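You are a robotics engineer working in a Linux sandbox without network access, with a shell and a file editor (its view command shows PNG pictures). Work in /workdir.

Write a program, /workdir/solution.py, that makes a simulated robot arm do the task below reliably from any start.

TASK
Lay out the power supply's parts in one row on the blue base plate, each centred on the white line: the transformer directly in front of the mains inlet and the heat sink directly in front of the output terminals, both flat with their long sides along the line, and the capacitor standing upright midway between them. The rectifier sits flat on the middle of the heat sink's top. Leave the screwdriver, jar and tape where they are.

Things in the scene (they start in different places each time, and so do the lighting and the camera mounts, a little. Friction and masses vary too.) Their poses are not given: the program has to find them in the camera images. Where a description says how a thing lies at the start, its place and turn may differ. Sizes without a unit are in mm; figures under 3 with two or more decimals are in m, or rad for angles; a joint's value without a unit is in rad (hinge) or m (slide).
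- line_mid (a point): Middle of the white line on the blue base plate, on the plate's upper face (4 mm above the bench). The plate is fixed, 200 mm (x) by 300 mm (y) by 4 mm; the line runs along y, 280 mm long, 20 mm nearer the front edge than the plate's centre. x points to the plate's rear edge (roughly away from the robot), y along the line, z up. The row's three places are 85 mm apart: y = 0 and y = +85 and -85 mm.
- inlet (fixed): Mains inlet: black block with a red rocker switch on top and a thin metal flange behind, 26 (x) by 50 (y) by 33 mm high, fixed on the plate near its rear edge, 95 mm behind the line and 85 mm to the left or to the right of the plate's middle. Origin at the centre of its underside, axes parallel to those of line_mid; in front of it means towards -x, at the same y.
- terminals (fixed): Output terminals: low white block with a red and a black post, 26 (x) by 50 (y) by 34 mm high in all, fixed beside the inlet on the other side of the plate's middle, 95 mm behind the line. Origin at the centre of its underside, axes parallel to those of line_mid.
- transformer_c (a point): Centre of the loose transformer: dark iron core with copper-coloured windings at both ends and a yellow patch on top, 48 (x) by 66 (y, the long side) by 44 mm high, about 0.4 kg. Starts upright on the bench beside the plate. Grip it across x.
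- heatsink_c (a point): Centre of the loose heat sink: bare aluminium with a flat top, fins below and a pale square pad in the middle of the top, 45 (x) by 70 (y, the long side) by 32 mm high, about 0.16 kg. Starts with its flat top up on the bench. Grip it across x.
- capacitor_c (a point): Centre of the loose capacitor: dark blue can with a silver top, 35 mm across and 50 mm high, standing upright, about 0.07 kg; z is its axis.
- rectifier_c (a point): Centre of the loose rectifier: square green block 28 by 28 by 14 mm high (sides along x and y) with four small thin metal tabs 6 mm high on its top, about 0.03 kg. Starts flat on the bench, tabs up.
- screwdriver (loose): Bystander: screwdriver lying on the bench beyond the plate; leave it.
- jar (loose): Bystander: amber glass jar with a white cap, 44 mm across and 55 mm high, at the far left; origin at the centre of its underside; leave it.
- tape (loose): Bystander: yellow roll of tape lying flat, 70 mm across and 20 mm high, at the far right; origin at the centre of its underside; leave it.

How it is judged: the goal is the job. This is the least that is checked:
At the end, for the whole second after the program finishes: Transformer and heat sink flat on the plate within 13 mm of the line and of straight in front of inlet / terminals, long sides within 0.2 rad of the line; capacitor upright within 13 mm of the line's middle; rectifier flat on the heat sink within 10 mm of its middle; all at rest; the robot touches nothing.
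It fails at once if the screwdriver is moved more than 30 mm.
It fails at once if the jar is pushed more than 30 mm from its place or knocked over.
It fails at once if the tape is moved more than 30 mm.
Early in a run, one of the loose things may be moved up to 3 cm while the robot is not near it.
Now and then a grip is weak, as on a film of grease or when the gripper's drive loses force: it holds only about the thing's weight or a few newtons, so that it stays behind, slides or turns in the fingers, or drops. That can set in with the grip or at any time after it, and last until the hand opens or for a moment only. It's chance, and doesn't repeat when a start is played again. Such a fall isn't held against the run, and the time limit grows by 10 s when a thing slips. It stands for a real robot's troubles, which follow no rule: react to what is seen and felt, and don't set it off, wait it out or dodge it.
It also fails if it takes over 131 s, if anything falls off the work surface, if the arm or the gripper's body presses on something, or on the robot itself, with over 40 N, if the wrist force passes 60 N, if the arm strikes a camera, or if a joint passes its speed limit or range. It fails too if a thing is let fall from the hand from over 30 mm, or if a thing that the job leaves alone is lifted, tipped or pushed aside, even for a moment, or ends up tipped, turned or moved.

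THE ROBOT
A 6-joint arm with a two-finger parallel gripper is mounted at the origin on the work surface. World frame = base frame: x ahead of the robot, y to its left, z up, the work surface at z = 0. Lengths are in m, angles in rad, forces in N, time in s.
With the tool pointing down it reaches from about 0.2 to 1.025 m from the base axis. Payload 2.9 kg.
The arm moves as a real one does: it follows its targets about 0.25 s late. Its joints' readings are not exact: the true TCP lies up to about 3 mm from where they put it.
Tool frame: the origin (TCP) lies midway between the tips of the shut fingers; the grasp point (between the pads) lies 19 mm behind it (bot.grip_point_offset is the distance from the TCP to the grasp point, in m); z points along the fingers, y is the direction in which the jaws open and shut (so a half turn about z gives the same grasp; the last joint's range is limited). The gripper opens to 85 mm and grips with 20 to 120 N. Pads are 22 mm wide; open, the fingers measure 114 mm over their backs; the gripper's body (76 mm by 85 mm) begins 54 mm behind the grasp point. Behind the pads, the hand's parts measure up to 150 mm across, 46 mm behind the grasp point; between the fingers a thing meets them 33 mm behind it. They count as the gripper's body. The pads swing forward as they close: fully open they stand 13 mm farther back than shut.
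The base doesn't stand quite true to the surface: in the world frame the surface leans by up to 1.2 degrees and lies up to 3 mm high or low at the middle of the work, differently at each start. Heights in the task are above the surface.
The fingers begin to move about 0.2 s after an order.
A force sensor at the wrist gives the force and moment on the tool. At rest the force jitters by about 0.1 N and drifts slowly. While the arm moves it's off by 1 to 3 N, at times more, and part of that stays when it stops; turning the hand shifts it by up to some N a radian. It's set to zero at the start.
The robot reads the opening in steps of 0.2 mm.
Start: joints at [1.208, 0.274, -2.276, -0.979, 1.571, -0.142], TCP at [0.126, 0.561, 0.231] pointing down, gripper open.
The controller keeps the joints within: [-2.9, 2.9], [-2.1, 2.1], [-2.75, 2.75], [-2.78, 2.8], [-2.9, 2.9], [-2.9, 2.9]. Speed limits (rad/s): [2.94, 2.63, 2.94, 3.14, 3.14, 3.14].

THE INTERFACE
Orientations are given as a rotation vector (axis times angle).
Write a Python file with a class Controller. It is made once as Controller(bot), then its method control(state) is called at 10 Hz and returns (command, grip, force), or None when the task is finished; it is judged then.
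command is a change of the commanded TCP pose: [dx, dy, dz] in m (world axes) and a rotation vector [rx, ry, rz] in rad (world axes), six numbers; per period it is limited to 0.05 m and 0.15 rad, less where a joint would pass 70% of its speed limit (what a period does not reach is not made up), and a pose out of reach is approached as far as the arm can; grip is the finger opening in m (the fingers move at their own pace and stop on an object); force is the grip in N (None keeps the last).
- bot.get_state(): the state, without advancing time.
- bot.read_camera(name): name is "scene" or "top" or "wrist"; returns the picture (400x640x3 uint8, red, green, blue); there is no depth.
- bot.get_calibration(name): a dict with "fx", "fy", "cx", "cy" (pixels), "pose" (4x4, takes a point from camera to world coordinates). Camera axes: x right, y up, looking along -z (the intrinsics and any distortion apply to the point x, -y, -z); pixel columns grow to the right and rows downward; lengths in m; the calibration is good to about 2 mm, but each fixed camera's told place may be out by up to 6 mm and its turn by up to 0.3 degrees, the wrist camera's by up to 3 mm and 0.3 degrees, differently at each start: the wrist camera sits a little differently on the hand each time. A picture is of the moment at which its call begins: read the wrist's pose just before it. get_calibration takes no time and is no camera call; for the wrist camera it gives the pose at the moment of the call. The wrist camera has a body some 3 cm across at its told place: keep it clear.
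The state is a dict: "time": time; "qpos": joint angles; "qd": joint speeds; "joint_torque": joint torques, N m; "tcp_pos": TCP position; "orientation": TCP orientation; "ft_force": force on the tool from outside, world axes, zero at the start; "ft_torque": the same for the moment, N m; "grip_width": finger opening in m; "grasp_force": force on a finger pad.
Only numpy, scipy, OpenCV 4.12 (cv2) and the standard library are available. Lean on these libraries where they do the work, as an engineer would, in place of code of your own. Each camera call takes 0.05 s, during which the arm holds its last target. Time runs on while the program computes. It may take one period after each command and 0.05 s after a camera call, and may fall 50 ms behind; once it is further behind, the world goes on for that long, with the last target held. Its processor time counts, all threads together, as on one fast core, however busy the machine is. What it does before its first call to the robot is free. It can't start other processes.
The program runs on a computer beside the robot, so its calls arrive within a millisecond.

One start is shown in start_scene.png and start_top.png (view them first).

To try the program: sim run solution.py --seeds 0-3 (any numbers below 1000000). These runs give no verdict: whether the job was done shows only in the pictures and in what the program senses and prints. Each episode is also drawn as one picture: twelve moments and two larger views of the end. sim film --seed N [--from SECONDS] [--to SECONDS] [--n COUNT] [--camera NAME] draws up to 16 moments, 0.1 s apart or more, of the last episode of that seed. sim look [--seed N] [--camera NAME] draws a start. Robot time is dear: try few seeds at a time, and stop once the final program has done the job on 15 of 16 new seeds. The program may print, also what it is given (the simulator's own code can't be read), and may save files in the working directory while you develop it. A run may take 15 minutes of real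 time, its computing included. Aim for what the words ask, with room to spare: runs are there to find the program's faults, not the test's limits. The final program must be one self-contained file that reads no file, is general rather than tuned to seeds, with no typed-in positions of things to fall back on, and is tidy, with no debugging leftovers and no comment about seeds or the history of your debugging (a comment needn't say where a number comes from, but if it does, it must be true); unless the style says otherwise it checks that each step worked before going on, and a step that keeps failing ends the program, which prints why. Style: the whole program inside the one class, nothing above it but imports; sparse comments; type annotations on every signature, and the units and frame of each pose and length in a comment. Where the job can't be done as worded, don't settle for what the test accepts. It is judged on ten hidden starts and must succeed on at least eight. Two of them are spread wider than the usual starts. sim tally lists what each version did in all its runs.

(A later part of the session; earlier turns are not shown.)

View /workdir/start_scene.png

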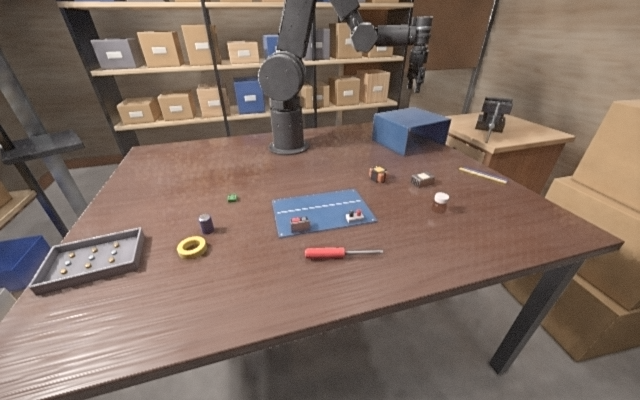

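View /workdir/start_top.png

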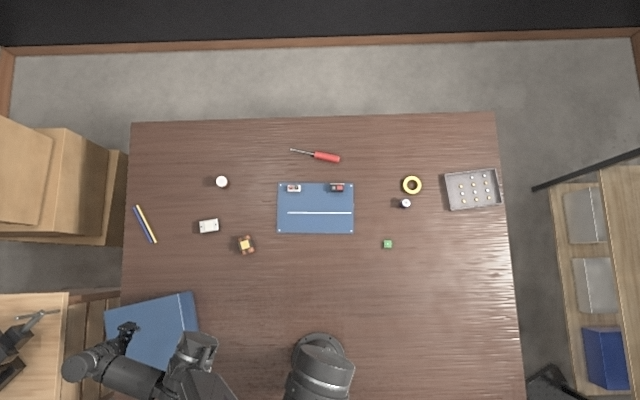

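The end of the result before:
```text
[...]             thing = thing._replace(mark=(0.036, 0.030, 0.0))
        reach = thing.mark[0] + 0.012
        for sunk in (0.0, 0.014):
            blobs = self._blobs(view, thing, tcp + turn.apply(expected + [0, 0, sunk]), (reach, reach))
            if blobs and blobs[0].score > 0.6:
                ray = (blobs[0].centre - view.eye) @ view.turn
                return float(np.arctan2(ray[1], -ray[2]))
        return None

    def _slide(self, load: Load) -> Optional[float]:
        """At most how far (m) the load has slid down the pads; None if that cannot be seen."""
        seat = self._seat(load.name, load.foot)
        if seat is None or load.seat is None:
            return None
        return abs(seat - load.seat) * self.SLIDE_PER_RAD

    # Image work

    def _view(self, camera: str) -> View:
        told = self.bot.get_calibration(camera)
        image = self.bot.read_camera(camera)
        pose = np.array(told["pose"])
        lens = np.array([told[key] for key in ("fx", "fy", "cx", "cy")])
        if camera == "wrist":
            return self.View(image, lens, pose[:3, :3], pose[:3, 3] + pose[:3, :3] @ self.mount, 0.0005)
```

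```bash
cd /workdir; sim run solution.py --seeds 1000-1007
```

```text
seed 1000: ran (93.42 s, 0.12 s of it while the program computed)
  peaks (forces smoothed over 0.04 s; joint_speed as a share of its limit): {'wrist_N': 15.77, 'joint_speed': 0.37}
  printed:
    23.4 s: the grip on the capacitor went weak
    The capacitor is seen 0.5 mm from its place.
    The transformer is seen 0.9 mm from its place.
    The heat sink is seen 0.7 mm from its place.
    The rectifier is seen 1.2 mm from its place.
seed 1001: ran (79.01 s, 0.11 s of it while the program computed)
  peaks (forces smoothed over 0.04 s; joint_speed as a share of its limit): {'wrist_N': 19.32, 'joint_speed': 0.44}
  printed:
    The capacitor is seen 0.6 mm from its place.
    The transformer is seen 1.3 mm from its place.
    The heat sink is seen 0.8 mm from its place.
    The rectifier is seen 0.5 mm from its place.
seed 1002: ran (94.72 s, 0.12 s of it while the program computed)
  peaks (forces smoothed over 0.04 s; joint_speed as a share of its limit): {'wrist_N': 17.39, 'joint_speed': 0.37}
  printed:
    50.2 s: the grip on the heat sink went weak
    58.6 s: the heat sink slipped out of the fingers
    The capacitor is seen 0.7 mm from its place.
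    The transformer is seen 0.7 mm from its place.
    The heat sink is seen 0.7 mm from its place.
    The rectifier is seen 2.5 mm from its place.
seed 1003: ran (80.29 s, 0.14 s of it while the program computed)
  peaks (forces smoothed over 0.04 s; joint_speed as a share of its limit): {'wrist_N': 17.92, 'joint_speed': 0.52}
  printed:
    The capacitor is seen 0.5 mm from its place.
    The transformer is seen 0.7 mm from its place.
    The heat sink is seen 0.8 mm from its place.
    The rectifier is seen 0.5 mm from its place.
seed 1004: ran (89.28 s, 0.13 s of it while the program computed)
  peaks (forces smoothed over 0.04 s; joint_speed as a share of its limit): {'wrist_N': 15.99, 'joint_speed': 0.38}
  printed:
    The capacitor is seen 1.8 mm from its place.
    The transformer is seen 1.8 mm from its place.
    The heat sink is seen 2.2 mm from its place.
    The rectifier is seen 3.5 mm from its place.
seed 1005: ran (79.14 s, 0.14 s of it while the program computed)
  peaks (forces smoothed over 0.04 s; joint_speed as a share of its limit): {'wrist_N': 17.86, 'joint_speed': 0.37}
  printed:
    The capacitor is seen 0.2 mm from its place.
    The transformer is seen 0.3 mm from its place.
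    The heat sink is seen 0.3 mm from its place.
    The rectifier is seen 1.6 mm from its place.
seed 1006: ran (91.48 s, 0.13 s of it while the program computed)
  peaks (forces smoothed over 0.04 s; joint_speed as a share of its limit): {'wrist_N': 17.05, 'joint_speed': 0.5}
  printed:
    22.6 s: the capacitor slid in the fingers
    The capacitor is seen 0.9 mm from its place.
    The transformer is seen 1.2 mm from its place.
    The heat sink is seen 0.4 mm from its place.
    The rectifier is seen 1.2 mm from its place.
seed 1007: ran (79.76 s, 0.11 s of it while the program computed)
  peaks (forces smoothed over 0.04 s; joint_speed as a share of its limit): {'wrist_N': 13.28, 'joint_speed': 0.37}
  printed:
    The capacitor is seen 0.7 mm from its place.
    The transformer is seen 1.3 mm from its place.
    The heat sink is seen 0.7 mm from its place.
    The rectifier is seen 0.9 mm from its place.
seed 1000 drawn, picture: /workdir/pics/film_36_1000.png
seed 1001 drawn, picture: /workdir/pics/film_36_1001.png
seed 1002 drawn, picture: /workdir/pics/film_36_1002.png
seed 1003 drawn, picture: /workdir/pics/film_36_1003.png
seed 1004 drawn, picture: /workdir/pics/film_36_1004.png
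seed 1005 drawn, picture: /workdir/pics/film_36_1005.png
seed 1006 drawn, picture: /workdir/pics/film_36_1006.png
seed 1007 drawn, picture: /workdir/pics/film_36_1007.png
8 run
```

```bash
cd /workdir; cat > ends.py <<'E'
import cv2,glob,sys,numpy as np
im=[]
for s in range(int(sys.argv[1]),int(sys.argv[2])+1):
    a=cv2.imread(sorted(glob.glob(f'pics/film_*_{s}.png'))[-1])[675:]
    im.append(np.hstack([cv2.resize(a[:,:600],(440,330)),cv2.resize(a[140:305,770:1030],(520,330),interpolation=cv2.INTER_CUBIC)]))
cv2.imwrite('m.png',np.vstack([np.hstack(im[i:i+2]) for i in range(0,len(im),2)]))
E
python3 ends.py 1000 1007
```

View /workdir/m.png

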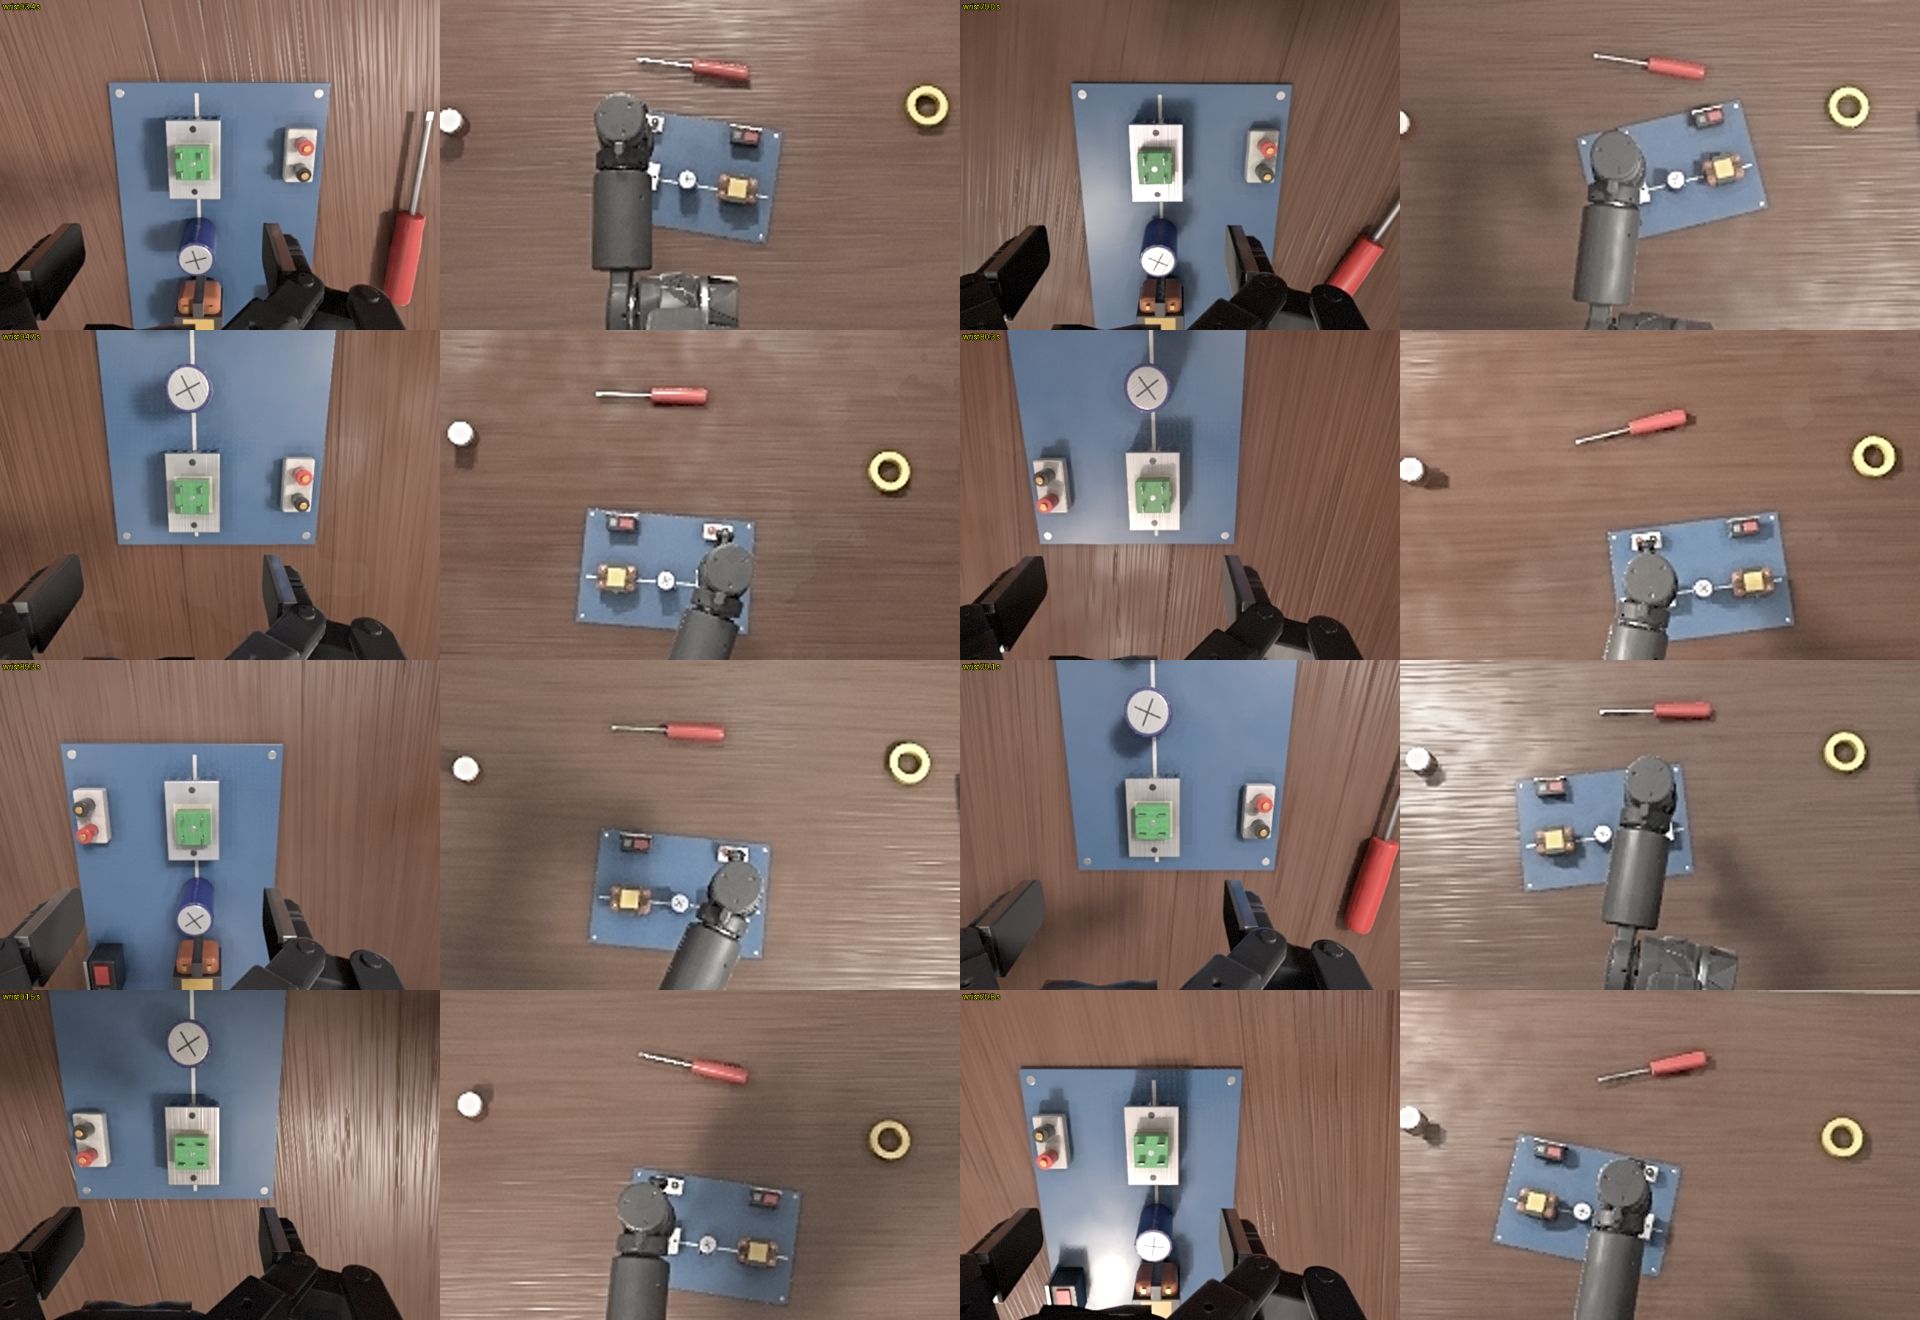

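```bash
cd /workdir; sim run solution.py --seeds 1008-1015 | grep -v drawn; python3 ends.py 1008 1015
```

View /workdir/m.png

```text
seed 1008: ran (81.38 s, 0.13 s of it while the program computed)
  peaks (forces smoothed over 0.04 s; joint_speed as a share of its limit): {'wrist_N': 16.2, 'joint_speed': 0.47}
  printed:
    23.7 s: the capacitor was not felt to land
    The capacitor is seen 1.9 mm from its place.
    The transformer is seen 0.5 mm from its place.
    The heat sink is seen 1.1 mm from its place.
    The rectifier is seen 0.3 mm from its place.
seed 1009: ran (91.83 s, 0.13 s of it while the program computed)
  peaks (forces smoothed over 0.04 s; joint_speed as a share of its limit): {'wrist_N': 18.73, 'joint_speed': 0.4}
  printed:
    71.8 s: the grip on the rectifier went weak
    The capacitor is seen 0.6 mm from its place.
    The transformer is seen 0.7 mm from its place.
    The heat sink is seen 1.0 mm from its place.
    The rectifier is seen 0.8 mm from its place.
seed 1010: ran (74.48 s, 0.13 s of it while the program computed)
  peaks (forces smoothed over 0.04 s; joint_speed as a share of its limit): {'wrist_N': 19.76, 'joint_speed': 0.49}
  printed:
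    The capacitor is seen 1.2 mm from its place.
    The transformer is seen 0.9 mm from its place.
    The heat sink is seen 0.6 mm from its place.
    The rectifier is seen 1.0 mm from its place.
seed 1011: ran (74.85 s, 0.15 s of it while the program computed)
  peaks (forces smoothed over 0.04 s; joint_speed as a share of its limit): {'wrist_N': 19.99, 'joint_speed': 0.42}
  printed:
    The capacitor is seen 0.5 mm from its place.
    The transformer is seen 0.7 mm from its place.
    The heat sink is seen 0.6 mm from its place.
    The rectifier is seen 1.5 mm from its place.
seed 1012: ran (86.22 s, 0.12 s of it while the program computed)
  peaks (forces smoothed over 0.04 s; joint_speed as a share of its limit): {'wrist_N': 15.35, 'joint_speed': 0.39}
  printed:
    27.1 s: the capacitor slid in the fingers
    The capacitor is seen 0.8 mm from its place.
    The transformer is seen 0.4 mm from its place.
    The heat sink is seen 1.2 mm from its place.
    The rectifier is seen 2.0 mm from its place.
seed 1013: ran (97.31 s, 0.11 s of it while the program computed)
  peaks (forces smoothed over 0.04 s; joint_speed as a share of its limit): {'wrist_N': 17.72, 'joint_speed': 0.37}
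  printed:
    16.3 s: the grip on the capacitor went weak
    58.9 s: the grip on the heat sink went weak
    The capacitor is seen 0.5 mm from its place.
    The transformer is seen 1.2 mm from its place.
    The heat sink is seen 1.2 mm from its place.
    The rectifier is seen 2.2 mm from its place.
seed 1014: ran (76.26 s, 0.11 s of it while the program computed)
  peaks (forces smoothed over 0.04 s; joint_speed as a share of its limit): {'wrist_N': 17.15, 'joint_speed': 0.49}
  printed:
    The capacitor is seen 1.5 mm from its place.
    The transformer is seen 1.1 mm from its place.
    The heat sink is seen 1.0 mm from its place.
    The rectifier is seen 0.9 mm from its place.
seed 1015: ran (100.92 s, 0.12 s of it while the program computed)
  peaks (forces smoothed over 0.04 s; joint_speed as a share of its limit): {'wrist_N': 19.88, 'joint_speed': 0.53}
  printed:
    19.2 s: the grip on the capacitor went weak
    27.4 s: the grip on the capacitor went weak
    The capacitor is seen 0.9 mm from its place.
    The transformer is seen 0.8 mm from its place.
    The heat sink is seen 0.7 mm from its place.
    The rectifier is seen 2.0 mm from its place.
8 run
```

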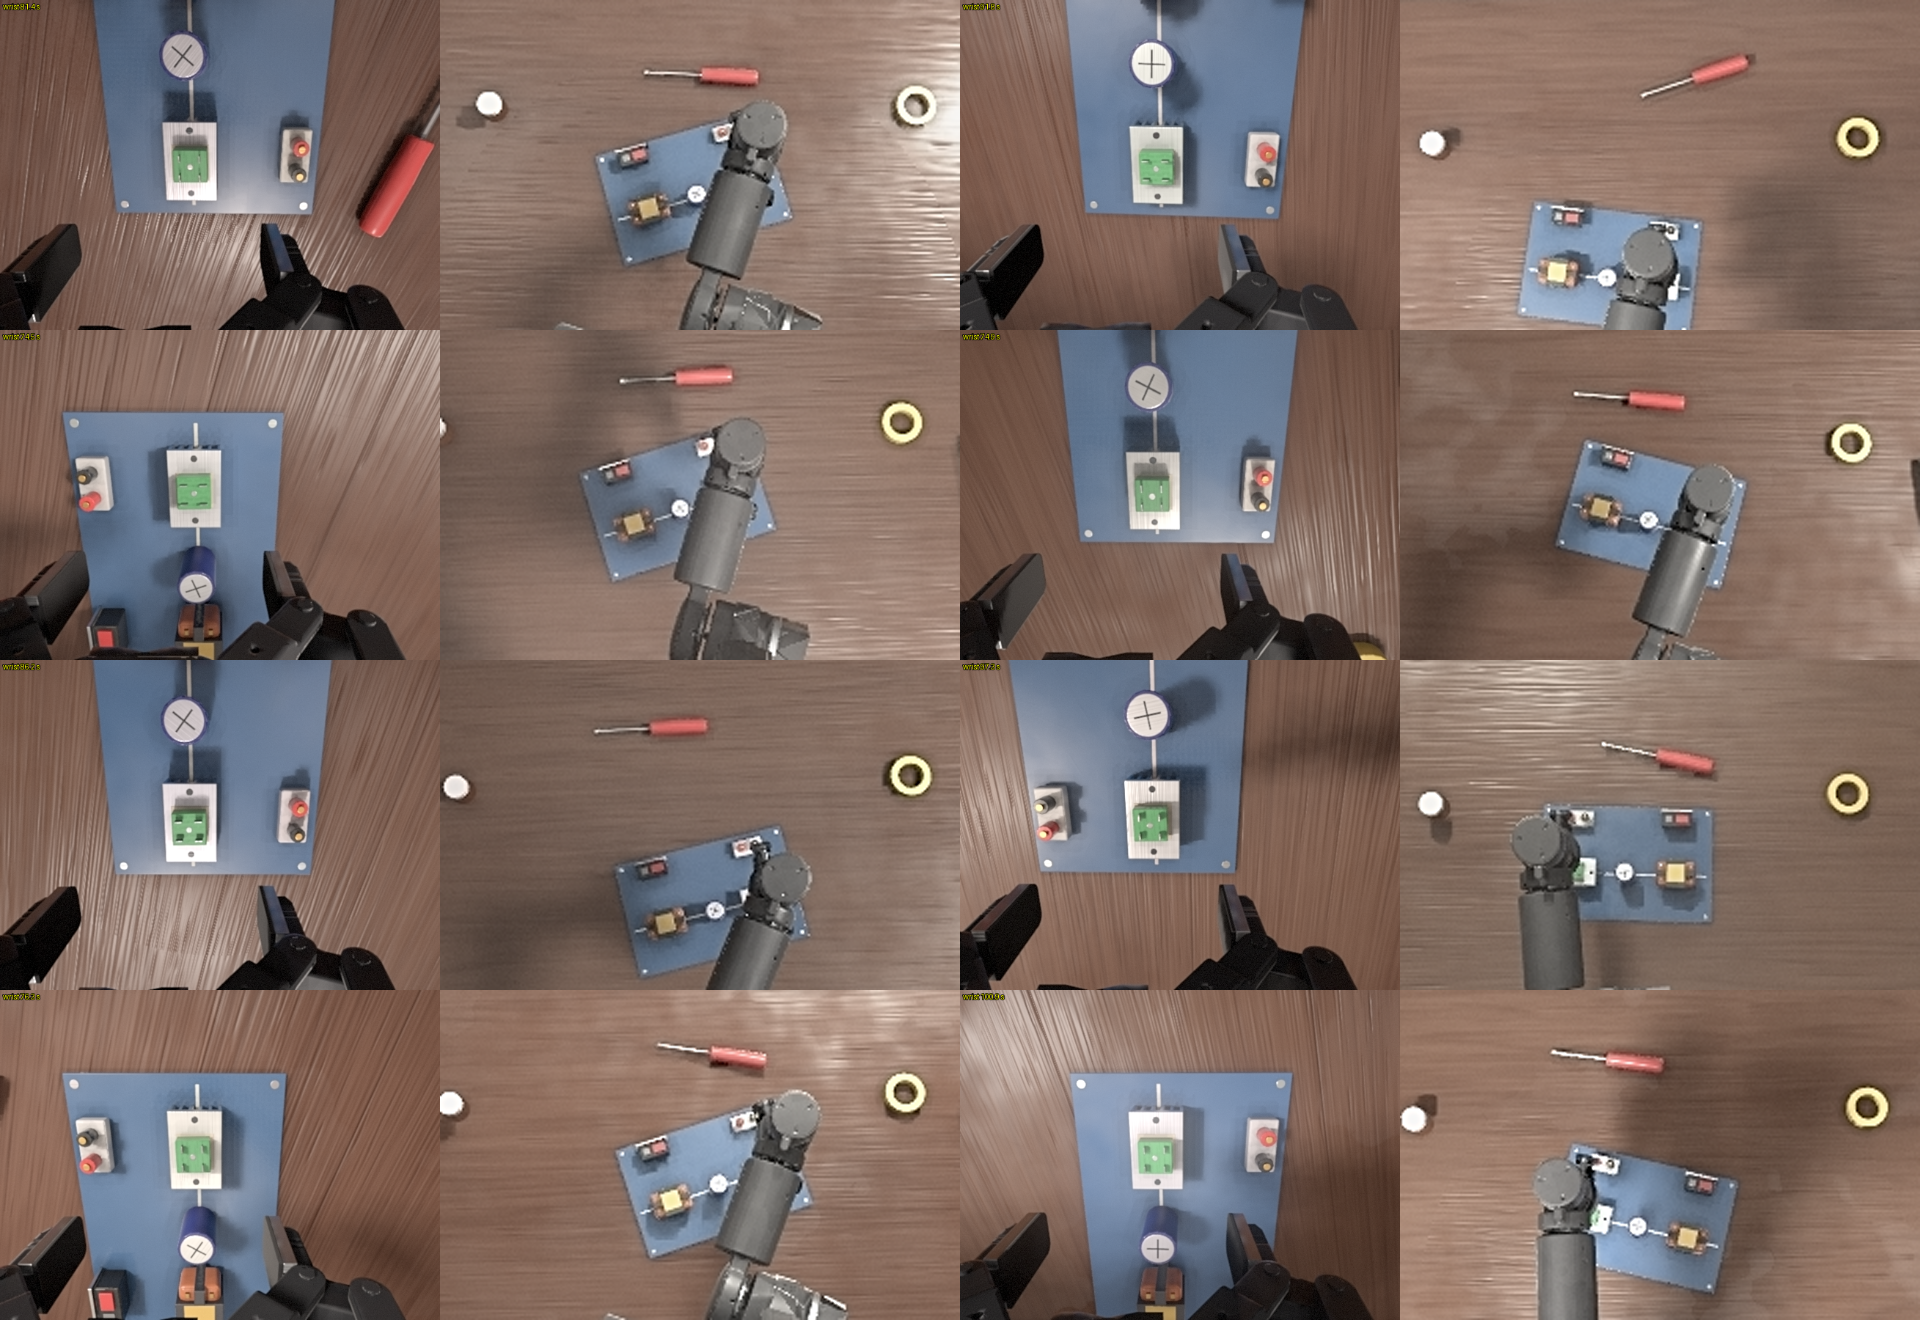

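```bash
cd /workdir; mkdir -p se; for s in $(seq 1000 1015); do f=$(sim film --seed $s --n 2 --camera top | grep -o '/workdir/[^ ]*png'); cp $f se/$s.png; done; python3 - <<'E'
import cv2,numpy as np,ast
im=[]
for s in range(1000,1016):
    a=cv2.imread(f'se/{s}.png');h,w=a.shape[:2]
    if s==1000:print(a.shape)
    d=cv2.absdiff(a[:,:w//2],a[:,w//2:w//2*2]).max(2);g=(cv2.cvtColor(a[:,:w//2],6)*.6).astype('u1')
    o=np.dstack([g,g,np.where(d>35,255,g).astype('u1')]);im.append(cv2.resize(o[int(h*.28):int(h*.72),int(w*.11):int(w*.39)],(480,280)))
cv2.imwrite('m.png',np.vstack([np.hstack(im[i:i+4]) for i in range(0,16,4)]))
src=open('solution.py').read();t=ast.parse(src);print([type(n).__name__ for n in t.body],max(map(len,src.splitlines())),len(src.splitlines()))
for f in ast.walk(t):
    if isinstance(f,ast.FunctionDef):
        if f.returns is None or any(a.annotation is None and a.arg!='self' for a in f.args.args):print('unannotated',f.name)
        if src.count(f.name)<2:print('unused',f.name)
E
grep -n -i "seed\|pickle\|open(" solution.py; sim tally | tail -30
```

View /workdir/m.png

```text
(450, 1200, 3)
['ImportFrom', 'ImportFrom', 'Import', 'Import', 'ImportFrom', 'ImportFrom', 'ImportFrom', 'ClassDef'] 116 880
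unused __init__
unused control
versions 1-2: 6 runs
version 3, p2.py: 2 runs, on seeds 5,32; peak wrist force 2 N, highest fall 0 mm, largest shift of a thing to be left alone 0 mm
version 4, dbg.py: 1 runs, on seeds 0; peak wrist force 14 N, highest fall 0 mm, largest shift of a thing to be left alone 0 mm
version 5, dbg.py: 5 runs, on seeds 1-5; peak wrist force 29 N, highest fall 0 mm, largest shift of a thing to be left alone 0 mm
version 6, dbg.py: 3 runs, on seeds 30-32; peak wrist force 12 N, highest fall 0 mm, largest shift of a thing to be left alone 0 mm
version 7, dbg.py: 1 runs, on seeds 32; peak wrist force 22 N, highest fall 0 mm, largest shift of a thing to be left alone 0 mm
version 8, dbg.py: 5 runs, on seeds 30-31,36,58,96; peak wrist force 16 N, highest fall 1 mm, largest shift of a thing to be left alone 0 mm
version 9, dbg.py: 1 runs, on seeds 31; peak wrist force 16 N, highest fall 0 mm, largest shift of a thing to be left alone 0 mm
version 10, inj.py: 1 runs, on seeds 8; peak wrist force 17 N, highest fall 10 mm, largest shift of a thing to be left alone 0 mm
version 11, inj.py: 1 runs, on seeds 9; peak wrist force 30 N, highest fall 14 mm, largest shift of a thing to be left alone 0 mm
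version 12, inj.py: 1 runs, on seeds 8; peak wrist force 17 N, highest fall 10 mm, largest shift of a thing to be left alone 0 mm
version 13, inj.py: 1 runs, on seeds 38; peak wrist force 26 N, highest fall 0 mm, largest shift of a thing to be left alone 0 mm
version 14, solution.py as it stands: 16 runs, on seeds 1000-1015; peak wrist force 20 N, highest fall 4 mm, largest shift of a thing to be left alone 0 mm
```

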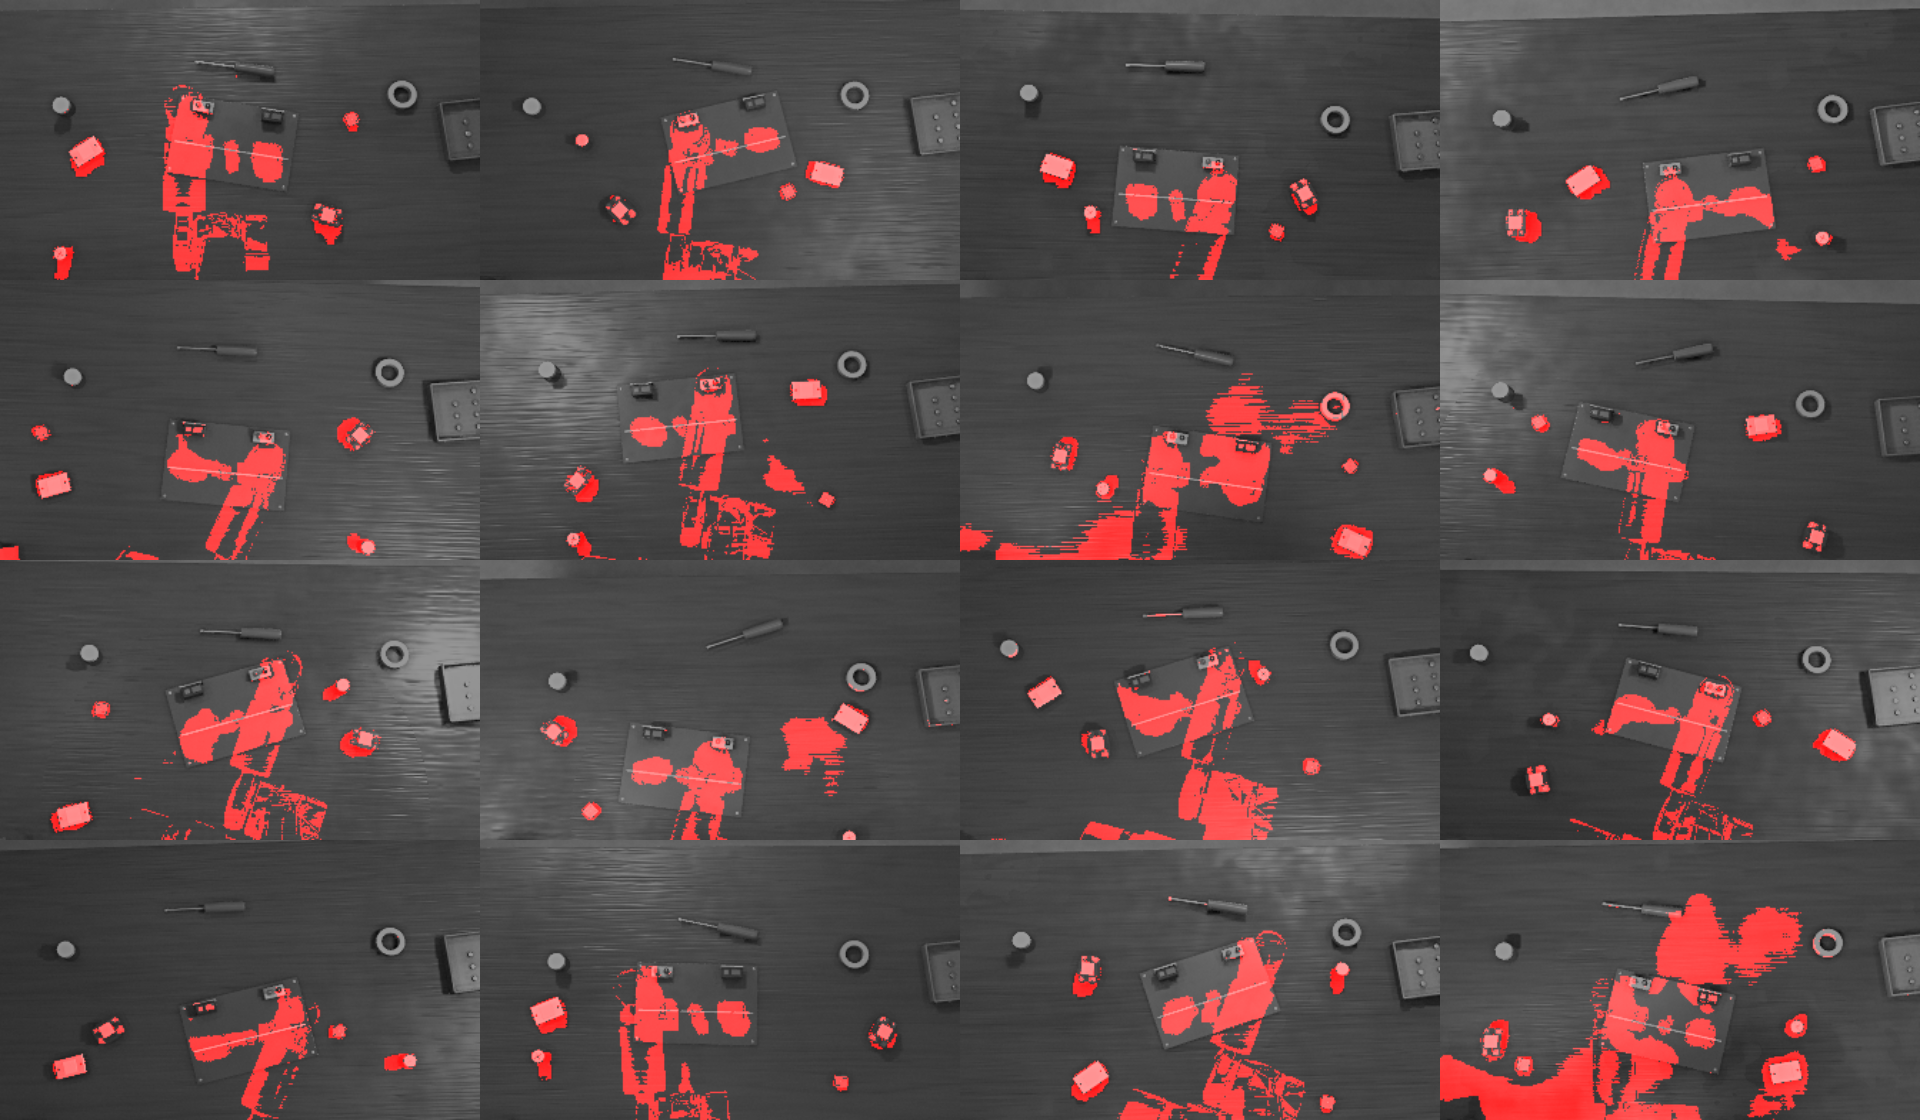

